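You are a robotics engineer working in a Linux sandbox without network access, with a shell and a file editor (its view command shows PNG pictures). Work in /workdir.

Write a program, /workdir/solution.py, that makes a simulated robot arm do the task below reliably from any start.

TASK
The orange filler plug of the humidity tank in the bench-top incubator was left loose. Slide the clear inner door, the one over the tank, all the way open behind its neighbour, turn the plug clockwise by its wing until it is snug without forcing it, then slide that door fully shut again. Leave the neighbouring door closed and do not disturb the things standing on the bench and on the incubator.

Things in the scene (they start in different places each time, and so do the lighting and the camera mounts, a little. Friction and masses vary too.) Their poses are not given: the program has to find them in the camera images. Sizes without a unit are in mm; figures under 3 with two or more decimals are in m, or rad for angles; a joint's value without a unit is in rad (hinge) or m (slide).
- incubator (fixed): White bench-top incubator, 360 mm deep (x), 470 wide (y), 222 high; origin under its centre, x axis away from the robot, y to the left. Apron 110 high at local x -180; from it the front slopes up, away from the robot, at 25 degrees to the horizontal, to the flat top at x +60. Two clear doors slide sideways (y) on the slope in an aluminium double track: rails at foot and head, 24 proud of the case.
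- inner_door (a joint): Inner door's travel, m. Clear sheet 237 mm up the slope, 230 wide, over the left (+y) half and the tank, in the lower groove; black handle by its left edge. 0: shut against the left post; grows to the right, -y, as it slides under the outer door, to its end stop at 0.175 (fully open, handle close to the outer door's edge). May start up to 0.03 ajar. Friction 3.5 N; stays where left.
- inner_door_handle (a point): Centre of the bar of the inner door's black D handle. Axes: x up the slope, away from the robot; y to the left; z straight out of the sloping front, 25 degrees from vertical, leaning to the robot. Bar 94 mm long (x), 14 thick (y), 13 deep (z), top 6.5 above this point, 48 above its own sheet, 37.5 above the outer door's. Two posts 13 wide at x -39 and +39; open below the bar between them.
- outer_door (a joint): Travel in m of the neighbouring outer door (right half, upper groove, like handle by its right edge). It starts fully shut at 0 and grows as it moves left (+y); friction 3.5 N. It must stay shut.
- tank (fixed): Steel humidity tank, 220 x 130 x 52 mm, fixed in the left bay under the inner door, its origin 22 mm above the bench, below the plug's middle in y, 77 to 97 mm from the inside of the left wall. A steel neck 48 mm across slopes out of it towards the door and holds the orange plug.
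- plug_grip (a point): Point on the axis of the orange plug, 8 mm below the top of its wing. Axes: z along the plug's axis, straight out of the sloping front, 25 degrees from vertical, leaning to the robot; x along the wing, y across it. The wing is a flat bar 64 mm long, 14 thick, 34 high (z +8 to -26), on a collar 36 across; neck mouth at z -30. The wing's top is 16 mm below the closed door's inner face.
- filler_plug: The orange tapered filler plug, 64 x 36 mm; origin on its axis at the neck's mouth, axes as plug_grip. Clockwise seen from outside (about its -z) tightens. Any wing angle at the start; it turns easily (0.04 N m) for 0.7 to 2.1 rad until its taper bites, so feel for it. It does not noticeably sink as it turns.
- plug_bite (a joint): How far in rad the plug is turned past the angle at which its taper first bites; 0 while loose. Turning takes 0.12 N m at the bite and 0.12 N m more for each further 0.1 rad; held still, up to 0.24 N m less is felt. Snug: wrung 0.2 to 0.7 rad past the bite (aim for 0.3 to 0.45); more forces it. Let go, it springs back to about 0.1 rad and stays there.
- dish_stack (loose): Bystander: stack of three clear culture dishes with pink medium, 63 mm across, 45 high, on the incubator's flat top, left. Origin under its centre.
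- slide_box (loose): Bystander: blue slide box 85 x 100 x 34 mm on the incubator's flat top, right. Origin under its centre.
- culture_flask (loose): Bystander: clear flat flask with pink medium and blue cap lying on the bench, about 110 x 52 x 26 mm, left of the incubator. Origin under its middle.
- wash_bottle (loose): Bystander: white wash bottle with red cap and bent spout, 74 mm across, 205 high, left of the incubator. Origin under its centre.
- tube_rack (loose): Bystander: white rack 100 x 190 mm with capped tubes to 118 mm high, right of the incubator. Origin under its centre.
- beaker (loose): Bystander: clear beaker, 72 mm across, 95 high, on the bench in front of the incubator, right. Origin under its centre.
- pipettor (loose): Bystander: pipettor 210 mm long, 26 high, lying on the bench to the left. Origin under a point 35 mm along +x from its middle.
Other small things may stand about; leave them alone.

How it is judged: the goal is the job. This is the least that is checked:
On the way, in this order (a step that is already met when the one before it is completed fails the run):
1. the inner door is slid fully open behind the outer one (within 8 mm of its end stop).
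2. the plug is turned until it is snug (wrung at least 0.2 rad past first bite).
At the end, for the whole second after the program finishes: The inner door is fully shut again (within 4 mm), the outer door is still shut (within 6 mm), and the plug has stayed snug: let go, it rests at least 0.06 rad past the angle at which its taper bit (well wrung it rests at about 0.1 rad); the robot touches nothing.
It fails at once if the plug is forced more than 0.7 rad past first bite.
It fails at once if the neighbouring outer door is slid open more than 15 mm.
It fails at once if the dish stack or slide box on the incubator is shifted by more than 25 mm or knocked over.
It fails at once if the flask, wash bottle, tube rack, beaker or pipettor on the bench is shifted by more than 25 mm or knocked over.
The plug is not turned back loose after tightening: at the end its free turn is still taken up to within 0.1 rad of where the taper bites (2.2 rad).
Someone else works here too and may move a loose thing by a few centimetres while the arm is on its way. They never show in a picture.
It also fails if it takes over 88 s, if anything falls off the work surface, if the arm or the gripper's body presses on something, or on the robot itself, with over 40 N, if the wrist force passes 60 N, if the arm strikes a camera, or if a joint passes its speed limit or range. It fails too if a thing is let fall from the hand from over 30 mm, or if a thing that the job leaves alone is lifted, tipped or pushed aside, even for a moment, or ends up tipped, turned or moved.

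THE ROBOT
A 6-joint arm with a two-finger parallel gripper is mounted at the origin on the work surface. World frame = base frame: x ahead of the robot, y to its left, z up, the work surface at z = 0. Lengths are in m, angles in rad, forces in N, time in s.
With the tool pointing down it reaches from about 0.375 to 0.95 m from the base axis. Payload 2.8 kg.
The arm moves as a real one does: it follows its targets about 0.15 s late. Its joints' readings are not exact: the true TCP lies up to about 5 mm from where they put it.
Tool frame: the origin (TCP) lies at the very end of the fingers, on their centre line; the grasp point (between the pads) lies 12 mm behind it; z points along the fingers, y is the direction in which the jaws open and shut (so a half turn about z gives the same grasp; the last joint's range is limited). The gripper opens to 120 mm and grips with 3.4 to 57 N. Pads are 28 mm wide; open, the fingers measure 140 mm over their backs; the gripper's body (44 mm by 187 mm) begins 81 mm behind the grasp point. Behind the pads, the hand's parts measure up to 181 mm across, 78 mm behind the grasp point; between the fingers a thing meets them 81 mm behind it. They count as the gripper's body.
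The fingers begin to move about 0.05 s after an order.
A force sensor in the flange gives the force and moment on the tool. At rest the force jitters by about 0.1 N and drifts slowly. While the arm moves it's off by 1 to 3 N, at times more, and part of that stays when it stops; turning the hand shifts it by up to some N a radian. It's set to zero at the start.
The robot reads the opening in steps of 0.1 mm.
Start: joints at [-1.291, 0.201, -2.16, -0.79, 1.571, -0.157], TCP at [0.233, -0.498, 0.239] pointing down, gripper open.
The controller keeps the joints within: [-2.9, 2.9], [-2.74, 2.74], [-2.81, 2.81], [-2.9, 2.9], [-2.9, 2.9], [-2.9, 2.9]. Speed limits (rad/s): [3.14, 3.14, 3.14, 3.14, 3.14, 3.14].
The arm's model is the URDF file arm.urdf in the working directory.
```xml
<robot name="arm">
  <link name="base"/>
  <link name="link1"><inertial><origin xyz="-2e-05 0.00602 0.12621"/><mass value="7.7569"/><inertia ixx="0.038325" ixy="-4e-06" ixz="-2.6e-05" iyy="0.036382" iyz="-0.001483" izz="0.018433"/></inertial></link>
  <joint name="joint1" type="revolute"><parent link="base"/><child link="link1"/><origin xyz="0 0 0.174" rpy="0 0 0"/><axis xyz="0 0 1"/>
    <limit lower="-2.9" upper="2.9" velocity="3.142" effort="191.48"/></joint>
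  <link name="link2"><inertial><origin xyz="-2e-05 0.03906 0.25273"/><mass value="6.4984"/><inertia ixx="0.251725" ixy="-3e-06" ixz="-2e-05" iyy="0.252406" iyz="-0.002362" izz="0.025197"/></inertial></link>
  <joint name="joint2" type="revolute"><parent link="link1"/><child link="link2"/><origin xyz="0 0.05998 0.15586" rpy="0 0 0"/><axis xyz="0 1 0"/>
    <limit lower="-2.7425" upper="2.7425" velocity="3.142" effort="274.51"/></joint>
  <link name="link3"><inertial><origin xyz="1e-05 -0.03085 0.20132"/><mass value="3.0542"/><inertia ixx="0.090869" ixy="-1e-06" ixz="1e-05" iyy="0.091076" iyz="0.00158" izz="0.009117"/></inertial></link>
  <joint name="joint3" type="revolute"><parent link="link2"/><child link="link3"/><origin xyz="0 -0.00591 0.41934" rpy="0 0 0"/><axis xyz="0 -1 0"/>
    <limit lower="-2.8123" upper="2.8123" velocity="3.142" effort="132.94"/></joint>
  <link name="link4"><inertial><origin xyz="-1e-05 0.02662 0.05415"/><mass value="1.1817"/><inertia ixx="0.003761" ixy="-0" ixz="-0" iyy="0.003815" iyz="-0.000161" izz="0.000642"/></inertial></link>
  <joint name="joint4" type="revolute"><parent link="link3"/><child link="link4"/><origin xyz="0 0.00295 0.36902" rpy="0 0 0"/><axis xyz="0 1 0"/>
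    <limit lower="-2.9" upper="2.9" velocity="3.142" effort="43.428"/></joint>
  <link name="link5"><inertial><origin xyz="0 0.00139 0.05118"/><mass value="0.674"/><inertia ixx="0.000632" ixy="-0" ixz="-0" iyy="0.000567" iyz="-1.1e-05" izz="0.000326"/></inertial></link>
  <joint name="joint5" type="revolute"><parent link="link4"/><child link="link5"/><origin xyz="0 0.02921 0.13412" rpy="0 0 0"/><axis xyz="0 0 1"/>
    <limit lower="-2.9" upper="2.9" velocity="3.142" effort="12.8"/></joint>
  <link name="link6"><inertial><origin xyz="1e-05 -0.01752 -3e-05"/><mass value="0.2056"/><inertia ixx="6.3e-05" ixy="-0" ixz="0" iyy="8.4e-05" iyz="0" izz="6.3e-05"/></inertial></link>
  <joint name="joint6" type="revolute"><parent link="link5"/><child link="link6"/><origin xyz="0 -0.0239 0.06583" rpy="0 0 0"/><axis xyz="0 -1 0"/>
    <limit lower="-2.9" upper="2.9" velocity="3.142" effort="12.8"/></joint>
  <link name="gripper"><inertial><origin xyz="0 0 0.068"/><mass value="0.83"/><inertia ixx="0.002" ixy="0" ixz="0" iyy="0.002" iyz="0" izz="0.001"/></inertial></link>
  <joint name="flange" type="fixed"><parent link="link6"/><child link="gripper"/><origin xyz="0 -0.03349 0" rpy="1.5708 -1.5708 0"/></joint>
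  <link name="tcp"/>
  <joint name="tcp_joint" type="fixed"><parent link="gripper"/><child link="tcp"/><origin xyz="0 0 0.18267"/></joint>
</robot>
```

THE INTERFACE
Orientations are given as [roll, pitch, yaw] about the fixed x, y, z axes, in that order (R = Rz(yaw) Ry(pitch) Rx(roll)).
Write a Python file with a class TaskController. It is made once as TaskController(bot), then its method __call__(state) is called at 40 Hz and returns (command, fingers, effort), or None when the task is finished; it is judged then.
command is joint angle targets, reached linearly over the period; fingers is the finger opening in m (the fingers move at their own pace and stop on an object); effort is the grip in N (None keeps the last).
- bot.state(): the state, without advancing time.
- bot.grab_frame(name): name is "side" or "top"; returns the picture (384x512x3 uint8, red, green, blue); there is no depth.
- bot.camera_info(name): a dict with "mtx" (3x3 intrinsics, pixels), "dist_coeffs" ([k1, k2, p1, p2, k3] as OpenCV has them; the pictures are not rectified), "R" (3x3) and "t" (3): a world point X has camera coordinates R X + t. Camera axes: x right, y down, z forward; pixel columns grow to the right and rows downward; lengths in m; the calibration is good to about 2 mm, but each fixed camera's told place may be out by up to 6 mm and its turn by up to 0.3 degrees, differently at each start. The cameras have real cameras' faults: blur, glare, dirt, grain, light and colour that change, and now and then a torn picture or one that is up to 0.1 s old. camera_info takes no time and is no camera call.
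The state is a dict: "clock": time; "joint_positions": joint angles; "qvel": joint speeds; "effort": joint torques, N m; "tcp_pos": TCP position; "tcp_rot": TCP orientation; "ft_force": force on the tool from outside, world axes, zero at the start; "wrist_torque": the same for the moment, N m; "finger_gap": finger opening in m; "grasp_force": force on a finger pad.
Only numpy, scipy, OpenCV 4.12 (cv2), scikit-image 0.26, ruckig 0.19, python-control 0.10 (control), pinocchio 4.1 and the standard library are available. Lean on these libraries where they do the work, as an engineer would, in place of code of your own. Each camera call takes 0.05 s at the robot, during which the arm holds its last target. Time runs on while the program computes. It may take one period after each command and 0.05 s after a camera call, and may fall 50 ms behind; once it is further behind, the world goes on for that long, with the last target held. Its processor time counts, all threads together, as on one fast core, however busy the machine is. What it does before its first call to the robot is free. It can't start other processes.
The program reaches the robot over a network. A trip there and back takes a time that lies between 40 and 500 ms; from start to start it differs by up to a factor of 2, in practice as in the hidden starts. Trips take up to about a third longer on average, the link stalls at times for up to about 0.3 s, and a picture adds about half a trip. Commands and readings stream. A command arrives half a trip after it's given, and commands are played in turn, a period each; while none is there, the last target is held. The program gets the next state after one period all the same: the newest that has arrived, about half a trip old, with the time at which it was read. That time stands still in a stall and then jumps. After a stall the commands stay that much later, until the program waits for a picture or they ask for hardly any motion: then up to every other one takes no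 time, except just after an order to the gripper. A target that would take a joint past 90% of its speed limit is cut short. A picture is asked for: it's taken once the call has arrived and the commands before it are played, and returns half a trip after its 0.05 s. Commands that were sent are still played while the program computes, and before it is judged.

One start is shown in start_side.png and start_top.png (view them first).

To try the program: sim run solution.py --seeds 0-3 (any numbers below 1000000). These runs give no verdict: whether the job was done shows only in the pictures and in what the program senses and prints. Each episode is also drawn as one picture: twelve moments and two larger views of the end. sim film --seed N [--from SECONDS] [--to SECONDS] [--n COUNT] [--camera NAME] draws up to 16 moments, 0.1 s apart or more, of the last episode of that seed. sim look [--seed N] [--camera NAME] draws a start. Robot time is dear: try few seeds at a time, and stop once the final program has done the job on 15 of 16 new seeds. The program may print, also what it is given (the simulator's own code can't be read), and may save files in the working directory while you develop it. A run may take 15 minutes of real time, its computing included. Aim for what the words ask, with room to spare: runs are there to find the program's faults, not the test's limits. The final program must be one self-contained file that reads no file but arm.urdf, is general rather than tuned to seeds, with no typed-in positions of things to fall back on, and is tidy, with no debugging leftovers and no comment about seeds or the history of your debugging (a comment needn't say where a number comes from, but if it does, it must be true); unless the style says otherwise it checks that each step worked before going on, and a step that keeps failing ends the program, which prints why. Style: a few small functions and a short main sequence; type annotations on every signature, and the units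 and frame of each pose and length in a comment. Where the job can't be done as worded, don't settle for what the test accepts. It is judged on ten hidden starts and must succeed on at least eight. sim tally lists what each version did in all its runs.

View /workdir/start_side.png

View /workdir/start_top.png

```bash
cd /workdir; ls -la; sim --help; sim run --help; sim film --help; sim look --help; nproc; cat arm.urdf | head -50
```

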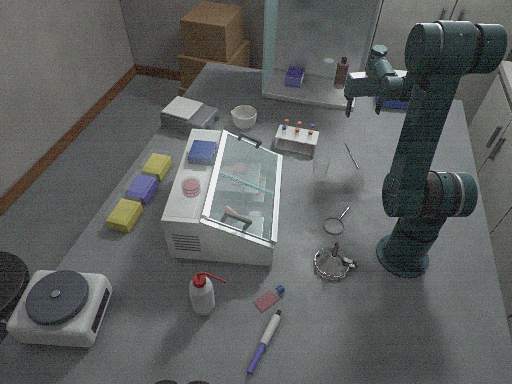

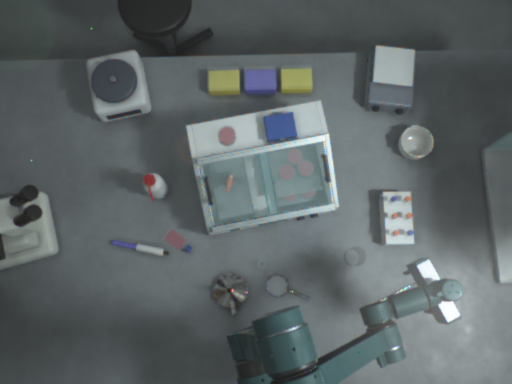

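```text
total 592
drwxr-xr-x  3 agent agent   4096 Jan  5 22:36 .
drwxr-xr-x 23 root  root    4096 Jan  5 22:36 ..
-rw-r--r--  1 agent agent   3051 Jan  1  1970 arm.urdf
drwxr-xr-x  2 agent agent   4096 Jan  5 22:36 pics
-rw-r--r--  1 agent agent 401577 Jan  1  1970 start_side.png
-rw-r--r--  1 agent agent 183863 Jan  1  1970 start_top.png
usage: sim [-h] {run,look,film,tally} ...

positional arguments:
  {run,look,film,tally}

options:
  -h, --help            show this help message and exit
usage: sim run [-h] [--seeds SEEDS] [--film] program

positional arguments:
  program

options:
  -h, --help     show this help message and exit
  --seeds SEEDS
  --film
usage: sim film [-h] [--seed SEED] [--from START] [--to STOP] [--n N]
                [--camera CAMERA]

options:
  -h, --help       show this help message and exit
  --seed SEED
  --from START
  --to STOP
  --n N
  --camera CAMERA
usage: sim look [-h] [--seed SEED] [--camera CAMERA]

options:
  -h, --help       show this help message and exit
  --seed SEED
  --camera CAMERA
4
<robot name="arm">
  <link name="base"/>
  <link name="link1"><inertial><origin xyz="-2e-05 0.00602 0.12621"/><mass value="7.7569"/><inertia ixx="0.038325" ixy="-4e-06" ixz="-2.6e-05" iyy="0.036382" iyz="-0.001483" izz="0.018433"/></inertial></link>
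  <joint name="joint1" type="revolute"><parent link="base"/><child link="link1"/><origin xyz="0 0 0.174" rpy="0 0 0"/><axis xyz="0 0 1"/>
    <limit lower="-2.9" upper="2.9" velocity="3.142" effort="191.48"/></joint>
  <link name="link2"><inertial><origin xyz="-2e-05 0.03906 0.25273"/><mass value="6.4984"/><inertia ixx="0.251725" ixy="-3e-06" ixz="-2e-05" iyy="0.252406" iyz="-0.002362" izz="0.025197"/></inertial></link>
  <joint name="joint2" type="revolute"><parent link="link1"/><child link="link2"/><origin xyz="0 0.05998 0.15586" rpy="0 0 0"/><axis xyz="0 1 0"/>
    <limit lower="-2.7425" upper="2.7425" velocity="3.142" effort="274.51"/></joint>
  <link name="link3"><inertial><origin xyz="1e-05 -0.03085 0.20132"/><mass value="3.0542"/><inertia ixx="0.090869" ixy="-1e-06" ixz="1e-05" iyy="0.091076" iyz="0.00158" izz="0.009117"/></inertial></link>
  <joint name="joint3" type="revolute"><parent link="link2"/><child link="link3"/><origin xyz="0 -0.00591 0.41934" rpy="0 0 0"/><axis xyz="0 -1 0"/>
    <limit lower="-2.8123" upper="2.8123" velocity="3.142" effort="132.94"/></joint>
  <link name="link4"><inertial><origin xyz="-1e-05 0.02662 0.05415"/><mass value="1.1817"/><inertia ixx="0.003761" ixy="-0" ixz="-0" iyy="0.003815" iyz="-0.000161" izz="0.000642"/></inertial></link>
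  <joint name="joint4" type="revolute"><parent link="link3"/><child link="link4"/><origin xyz="0 0.00295 0.36902" rpy="0 0 0"/><axis xyz="0 1 0"/>
    <limit lower="-2.9" upper="2.9" velocity="3.142" effort="43.428"/></joint>
  <link name="link5"><inertial><origin xyz="0 0.00139 0.05118"/><mass value="0.674"/><inertia ixx="0.000632" ixy="-0" ixz="-0" iyy="0.000567" iyz="-1.1e-05" izz="0.000326"/></inertial></link>
  <joint name="joint5" type="revolute"><parent link="link4"/><child link="link5"/><origin xyz="0 0.02921 0.13412" rpy="0 0 0"/><axis xyz="0 0 1"/>
    <limit lower="-2.9" upper="2.9" velocity="3.142" effort="12.8"/></joint>
  <link name="link6"><inertial><origin xyz="1e-05 -0.01752 -3e-05"/><mass value="0.2056"/><inertia ixx="6.3e-05" ixy="-0" ixz="0" iyy="8.4e-05" iyz="0" izz="6.3e-05"/></inertial></link>
  <joint name="joint6" type="revolute"><parent link="link5"/><child link="link6"/><origin xyz="0 -0.0239 0.06583" rpy="0 0 0"/><axis xyz="0 -1 0"/>
    <limit lower="-2.9" upper="2.9" velocity="3.142" effort="12.8"/></joint>
  <link name="gripper"><inertial><origin xyz="0 0 0.068"/><mass value="0.83"/><inertia ixx="0.002" ixy="0" ixz="0" iyy="0.002" iyz="0" izz="0.001"/></inertial></link>
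  <joint name="flange" type="fixed"><parent link="link6"/><child link="gripper"/><origin xyz="0 -0.03349 0" rpy="1.5708 -1.5708 0"/></joint>
  <link name="tcp"/>
  <joint name="tcp_joint" type="fixed"><parent link="gripper"/><child link="tcp"/><origin xyz="0 0 0.18267"/></joint>
</robot>
```

```bash
cd /workdir; mkdir -p dev data; cat > dev/cap.py <<'E'
import numpy as np, pickle, time, os
class TaskController:
    def __init__(s, bot):
        d={}
        for n in ('top','side'):
            d[n+'_info']=bot.camera_info(n)
            d[n]=[]
        t=[]
        for i in range(5):
            for n in ('top','side'):
                d[n].append(bot.grab_frame(n)); t.append(bot.state()['clock'])
        print(np.round(t,2)); 
        k=len(os.listdir('/workdir/data'))
        print(k, d['top_info']['t'])
        if k==0: print(d['top_info'],d['side_info'],bot.state())
        pickle.dump(d,open('/workdir/data/c_%.5f.pkl'%abs(d['top_info']['t'][0]),'wb'))
    def __call__(s, st): return None
E
time sim run dev/cap.py --seeds 0-7; ls data pics
```

```text
seed 0: ran (2.57 s)
  peaks (forces smoothed over 0.04 s; joint_speed as a share of its limit): {'wrist_N': 0.25, 'joint_speed': 0.0}
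  printed:
    [0.1  0.22 0.36 0.48 0.61 0.73 0.87 0.99 1.12 1.24]
    1 [-0.01306098  0.5946595   1.73528146]
seed 1: ran (2.61 s)
  peaks (forces smoothed over 0.04 s; joint_speed as a share of its limit): {'wrist_N': 0.25, 'joint_speed': 0.0}
  printed:
    [0.11 0.23 0.37 0.5  0.62 0.76 0.89 1.02 1.15 1.28]
    3 [0.01006633 0.58802823 1.75768452]
seed 2: ran (2.4 s)
  peaks (forces smoothed over 0.04 s; joint_speed as a share of its limit): {'wrist_N': 0.25, 'joint_speed': 0.0}
  printed:
    [0.09 0.2  0.32 0.42 0.53 0.64 0.76 0.87 0.98 1.08]
    2 [-0.02667422  0.59769533  1.7630138 ]
seed 3: ran (2.57 s)
  peaks (forces smoothed over 0.04 s; joint_speed as a share of its limit): {'wrist_N': 0.25, 'joint_speed': 0.0}
  printed:
    [0.1  0.22 0.36 0.48 0.61 0.73 0.86 0.98 1.12 1.24]
    0 [-0.00602605  0.57480076  1.77137937]
    {'mtx': array([[489.25866667,   0.        , 254.732     ],
           [  0.        , 488.91733333, 195.51066667],
           [  0.        ,   0.        ,   1.        ]]), 'dist_coeffs': array([0., 0., 0., 0., 0.]), 'R': array([[ 0.0230796 , -0.99973203, -0.00179097],
           [-0.98438788, -0.02241262, -0.17458   ],
           [ 0.17449307,  0.00579224, -0.98464136]]), 't': array([-0.00602605,  0.57480076,  1.77137937])} {'mtx': array([[369.104,   0.   , 255.5  ],
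           [  0.   , 369.104, 191.5  ],
           [  0.   ,   0.   ,   1.   ]]), 'dist_coeffs': array([-0.,  0.,  0.,  0.,  0.]), 'R': array([[-0.96546327, -0.26043868,  0.00723679],
           [-0.19141498,  0.6901969 , -0.69784564],
           [ 0.17675119, -0.67512957, -0.71621162]]), 't': array([0.53722105, 0.23769421, 1.33134134])} {'clock': 1.2417, 'joint_positions': array([-1.29140295,  0.20088011, -2.16690692, -0.78573485,  1.57081109,
           -0.15740008]), 'qvel': array([-1.04930531e-04,  3.89304375e-04, -9.25732678e-04, -5.77763742e-05,
            4.09530661e-04, -2.03795284e-04]), 'effort': array([ 5.19255063e-03, -4.27971861e+01,  1.53050703e+01, -3.78704364e+00,
           -3.76724650e-02, -4.88850692e-02]), 'tcp_pos': array([ 0.23147625, -0.49412715,  0.23452842]), 'tcp_rot': array([-3.13981363,  0.0111144 , -1.13399306]), 'ft_force': array([-0.21935125, -0.2788607 , -0.24571483]), 'wrist_torque': array([ 0.00127524,  0.00800173, -0.01390436]), 'grasp_force': 0.0, 'finger_gap': 0.120132}
seed 4: ran (2.71 s)
  peaks (forces smoothed over 0.04 s; joint_speed as a share of its limit): {'wrist_N': 0.25, 'joint_speed': 0.0}
  printed:
    [0.12 0.26 0.4  0.54 0.68 0.82 0.96 1.1  1.24 1.38]
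    5 [-0.03494179  0.59491095  1.75657745]
seed 5: ran (2.4 s)
  peaks (forces smoothed over 0.04 s; joint_speed as a share of its limit): {'wrist_N': 0.25, 'joint_speed': 0.0}
  printed:
    [0.09 0.2  0.32 0.42 0.53 0.64 0.76 0.87 0.98 1.08]
    4 [-0.00676593  0.58451075  1.74976988]
seed 6: ran (2.4 s)
  peaks (forces smoothed over 0.04 s; joint_speed as a share of its limit): {'wrist_N': 0.25, 'joint_speed': 0.0}
  printed:
    [0.09 0.2  0.32 0.42 0.53 0.64 0.76 0.87 0.98 1.08]
    6 [-0.02551735  0.5983234   1.75139996]
seed 7: ran (2.61 s)
  peaks (forces smoothed over 0.04 s; joint_speed as a share of its limit): {'wrist_N': 0.25, 'joint_speed': 0.0}
  printed:
    [0.11 0.23 0.37 0.5  0.62 0.76 0.89 1.02 1.15 1.28]
    7 [-0.00842965  0.59494071  1.73721735]
8 run
data:
c_0.00603.pkl
c_0.00677.pkl
c_0.00843.pkl
c_0.01007.pkl
c_0.01306.pkl
c_0.02552.pkl
c_0.02667.pkl
c_0.03494.pkl

pics:

real	0m10.097s
user	0m0.015s
sys	0m0.005s
```

```bash
cd /workdir/data; mv c_0.01306.pkl s0.pkl; mv c_0.01007.pkl s1.pkl; mv c_0.02667.pkl s2.pkl; mv c_0.00603.pkl s3.pkl; mv c_0.03494.pkl s4.pkl; mv c_0.00677.pkl s5.pkl; mv c_0.02552.pkl s6.pkl; mv c_0.00843.pkl s7.pkl; cd ..
cat > dev/view.py <<'E'
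import pickle,numpy as np,cv2
for n,(x0,y0,x1,y1) in dict(top=(150,70,370,270),side=(130,100,330,290)).items():
    L=[]
    for s in range(8):
        d=pickle.load(open(f'data/s{s}.pkl','rb'))
        i=d[n+'_info']; print(n,s,-i['R'].T@i['t'],i['mtx'][0,0],i['dist_coeffs'])
        im=np.median(d[n],0).astype(np.uint8)[y0:y1,x0:x1,::-1]
        L.append(cv2.resize(im,None,fx=4,fy=4,interpolation=cv2.INTER_CUBIC))
    for k in (0,1):
        cv2.imwrite(f'dev/{n}{k}.png',np.vstack([np.hstack(L[4*k:4*k+2]),np.hstack(L[4*k+2:4*k+4])]))
E
python3 dev/view.py
```

View /workdir/dev/top0.png

View /workdir/dev/side0.png

View /workdir/dev/top1.png

View /workdir/dev/side1.png

```text
top 0 [ 0.24991946 -0.01413151  1.81723219] 489.25866666666667 [0. 0. 0. 0. 0.]
top 1 [ 0.23152457 -0.00387763  1.83894393] 489.25866666666667 [0. 0. 0. 0. 0.]
top 2 [0.24279134 0.01259688 1.845823  ] 489.25866666666667 [0. 0. 0. 0. 0.]
top 3 [ 0.25687255 -0.0034019   1.84451132] 489.25866666666667 [0. 0. 0. 0. 0.]
top 4 [ 0.23407269 -0.01620497  1.84001404] 489.25866666666667 [0. 0. 0. 0. 0.]
top 5 [0.24329417 0.00736681 1.82870088] 489.25866666666667 [0. 0. 0. 0. 0.]
top 6 [ 0.27016844 -0.01858467  1.83104   ] 489.25866666666667 [0. 0. 0. 0. 0.]
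top 7 [ 0.23061985 -0.01273279  1.82170304] 489.25866666666667 [0. 0. 0. 0. 0.]
side 0 [0.34930282 0.8508309  1.1148127 ] 369.10400000000004 [-0.  0.  0.  0.  0.]
side 1 [0.34851116 0.86549869 1.13030653] 369.10400000000004 [-0.  0.  0.  0.  0.]
side 2 [0.34556516 0.86857341 1.15250743] 369.10400000000004 [-0.  0.  0.  0.  0.]
side 3 [0.32884926 0.87468524 1.11550825] 369.10400000000004 [-0.  0.  0.  0.  0.]
side 4 [0.36380624 0.8372297  1.14463263] 369.10400000000004 [-0.  0.  0.  0.  0.]
side 5 [0.3308383  0.86294579 1.13429193] 369.10400000000004 [-0.  0.  0.  0.  0.]
side 6 [0.34949072 0.85287884 1.12832937] 369.10400000000004 [-0.  0.  0.  0.  0.]
side 7 [0.33158919 0.84718698 1.13453778] 369.10400000000004 [-0.  0.  0.  0.  0.]
```

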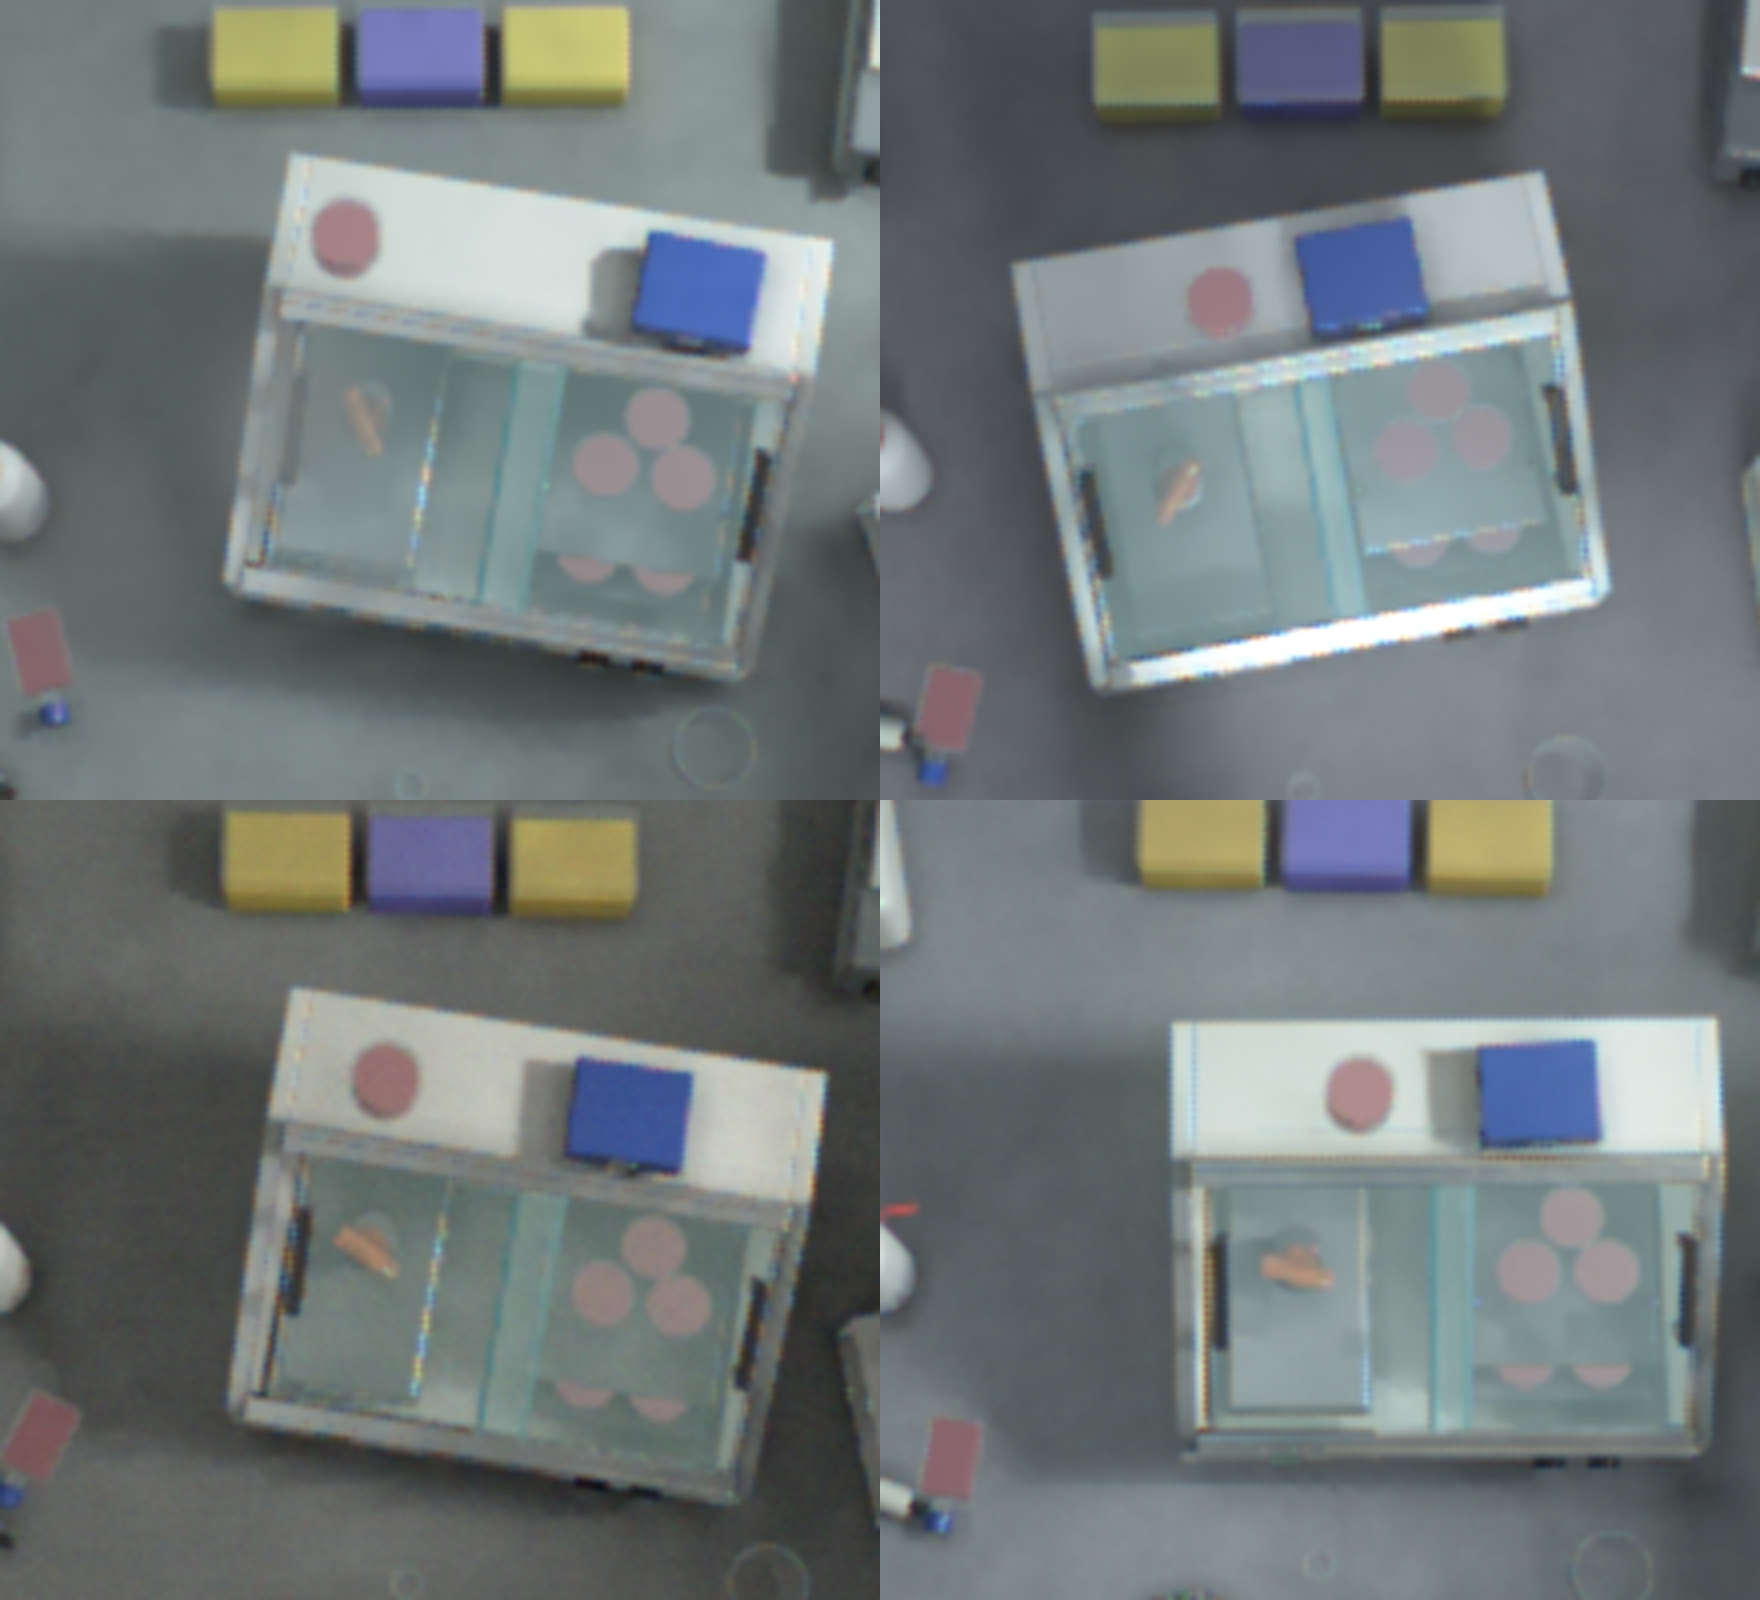

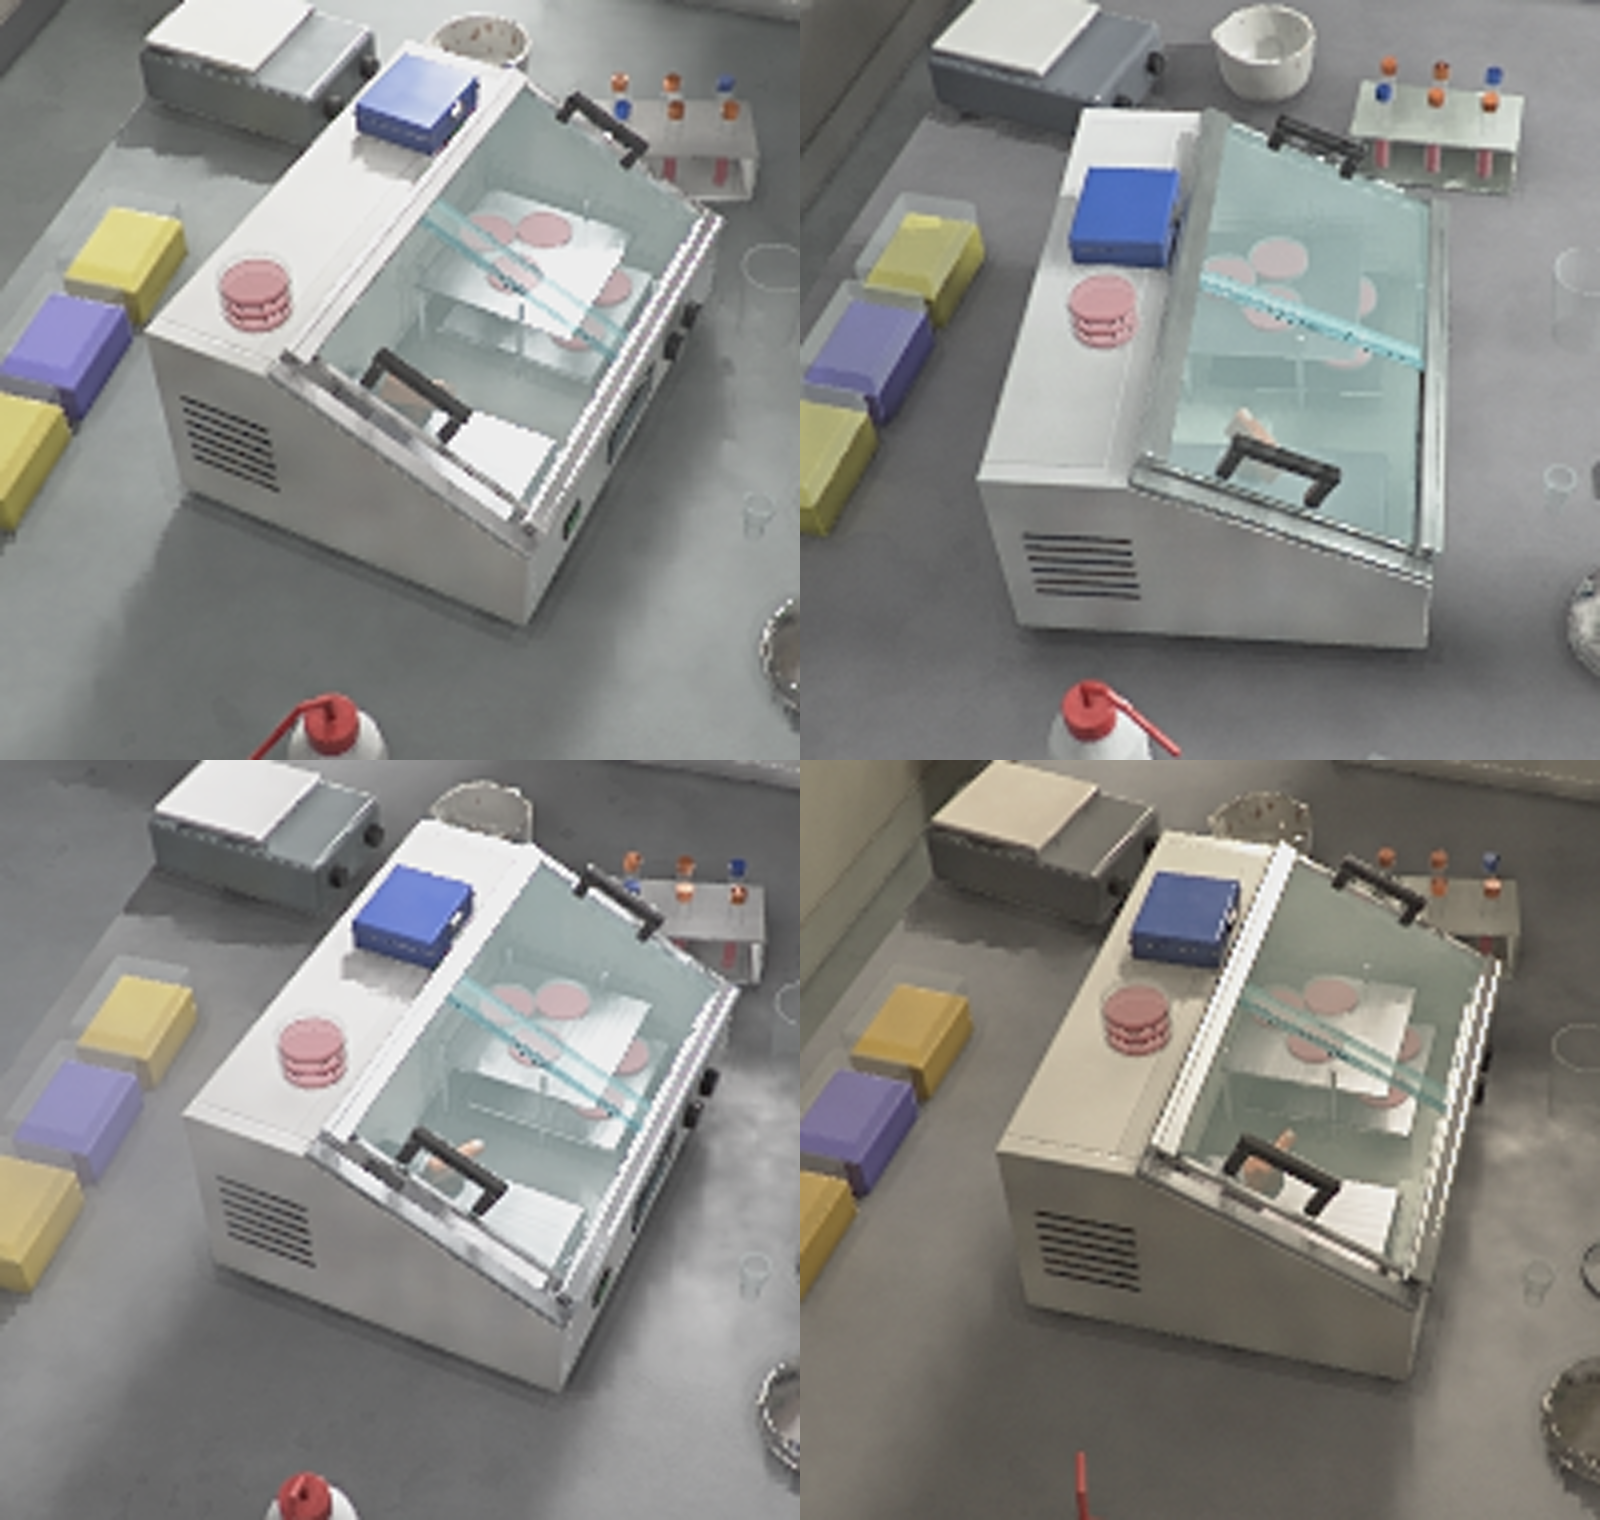

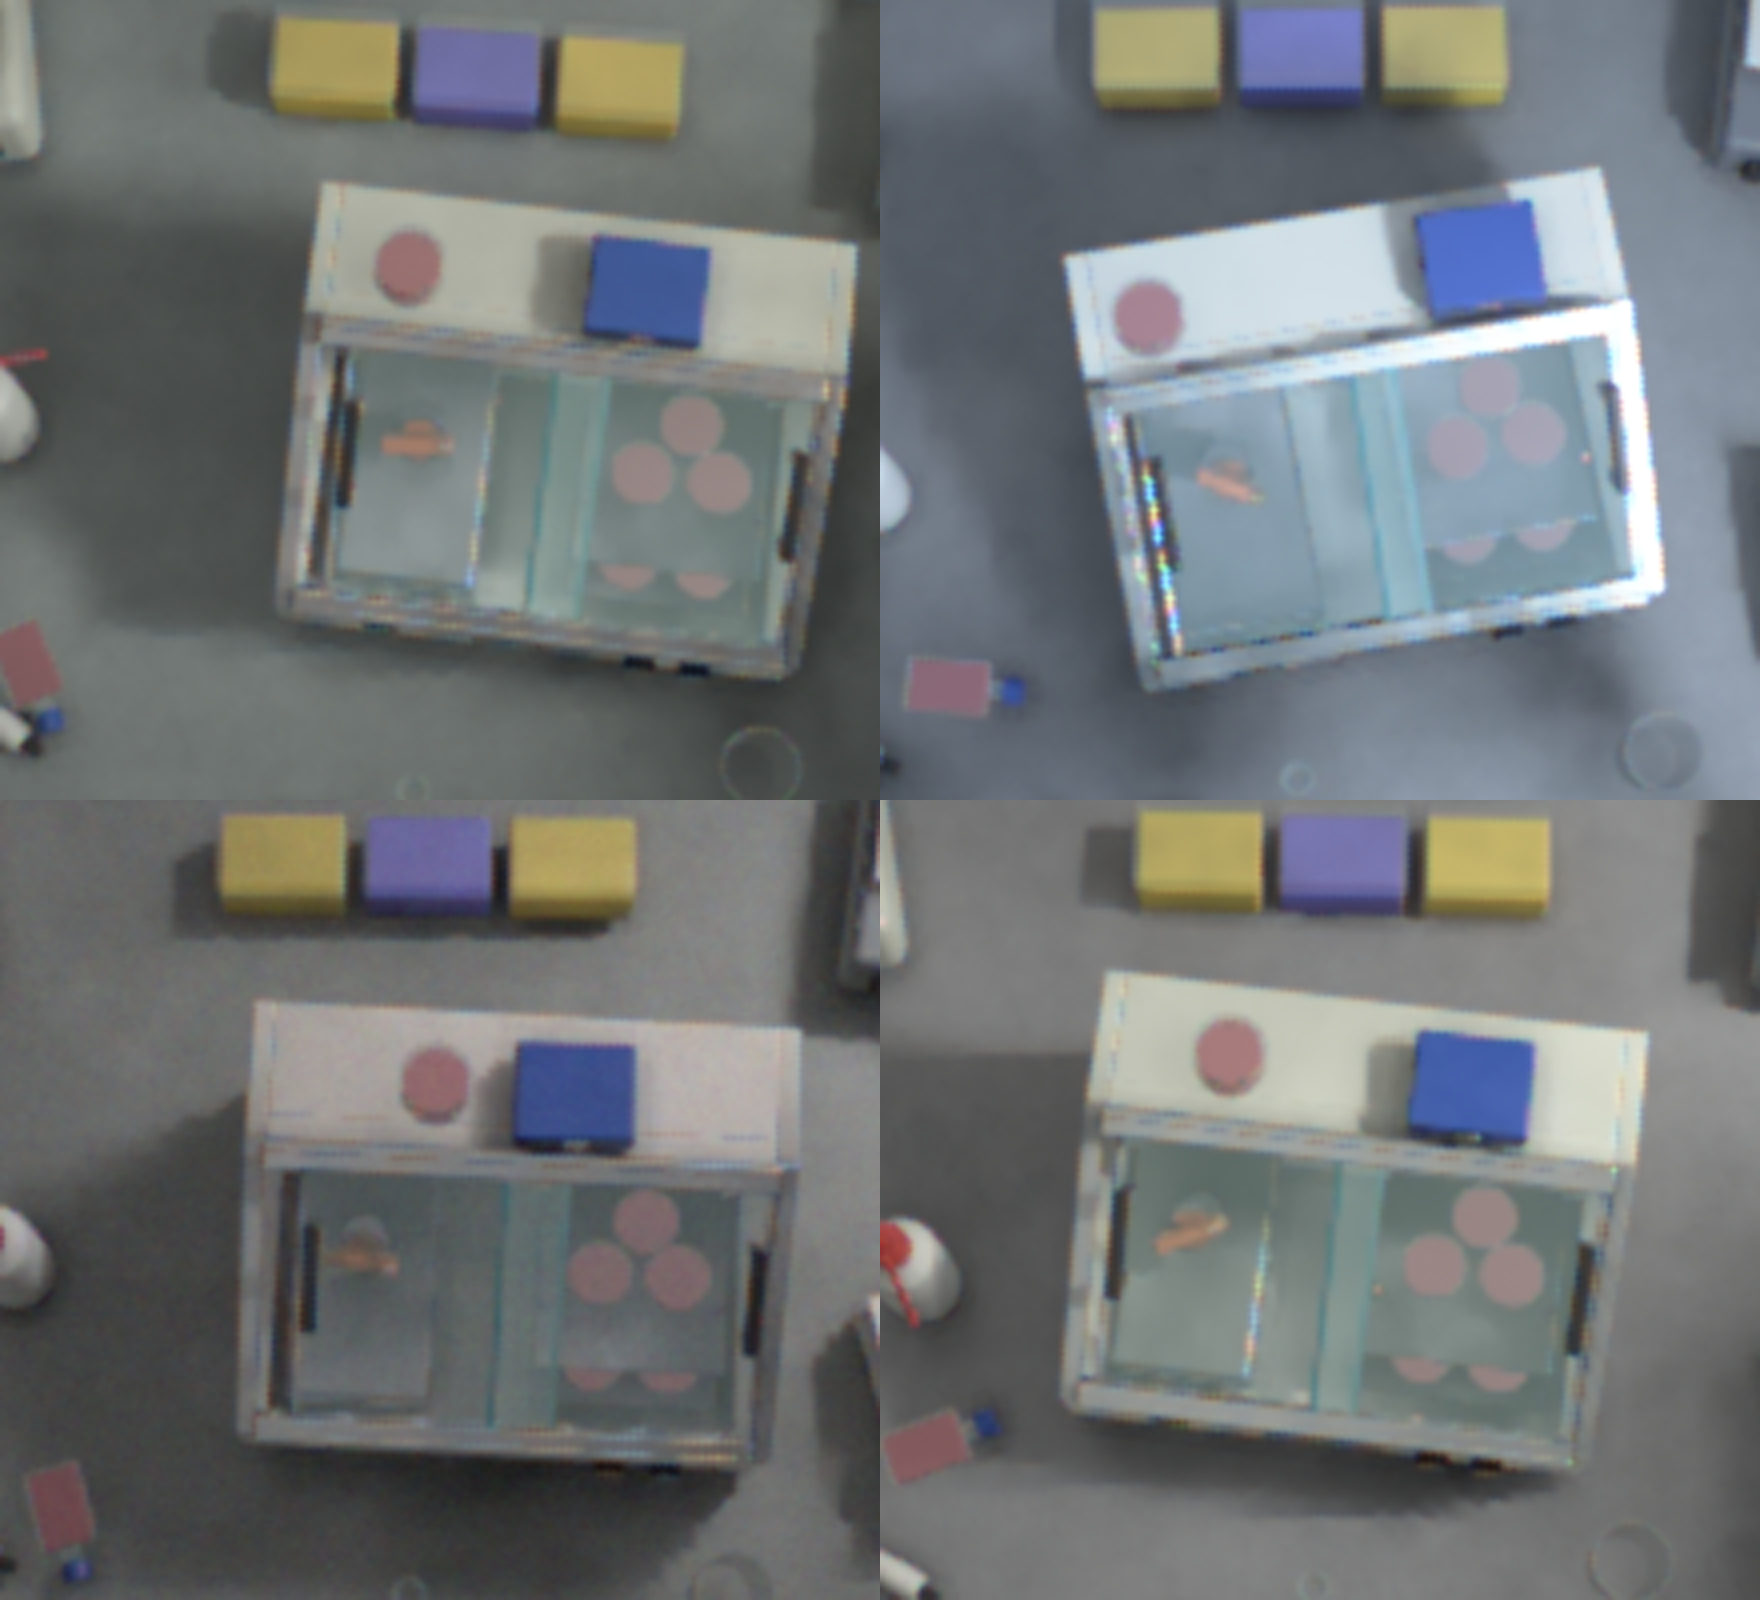

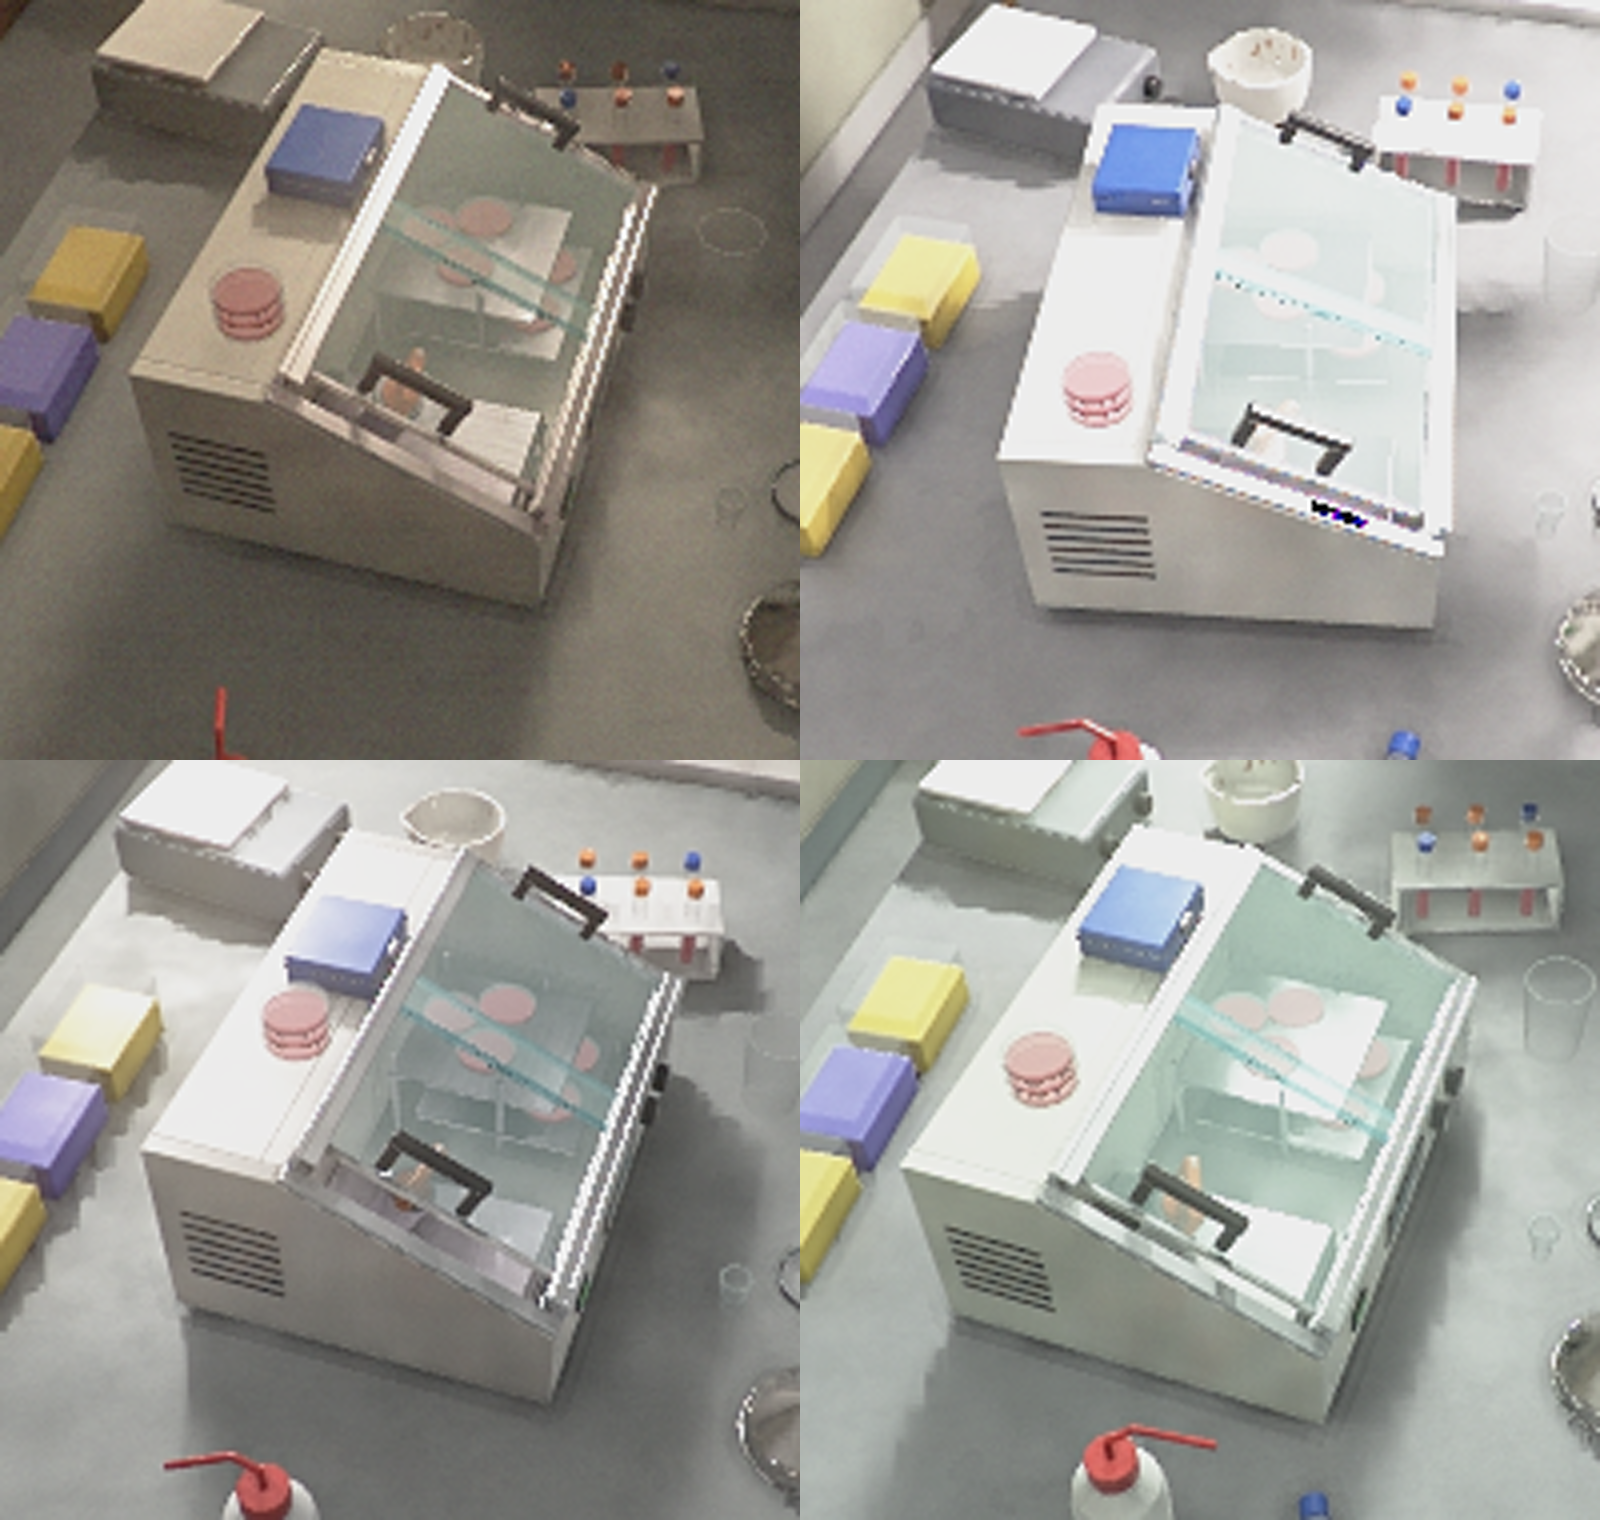

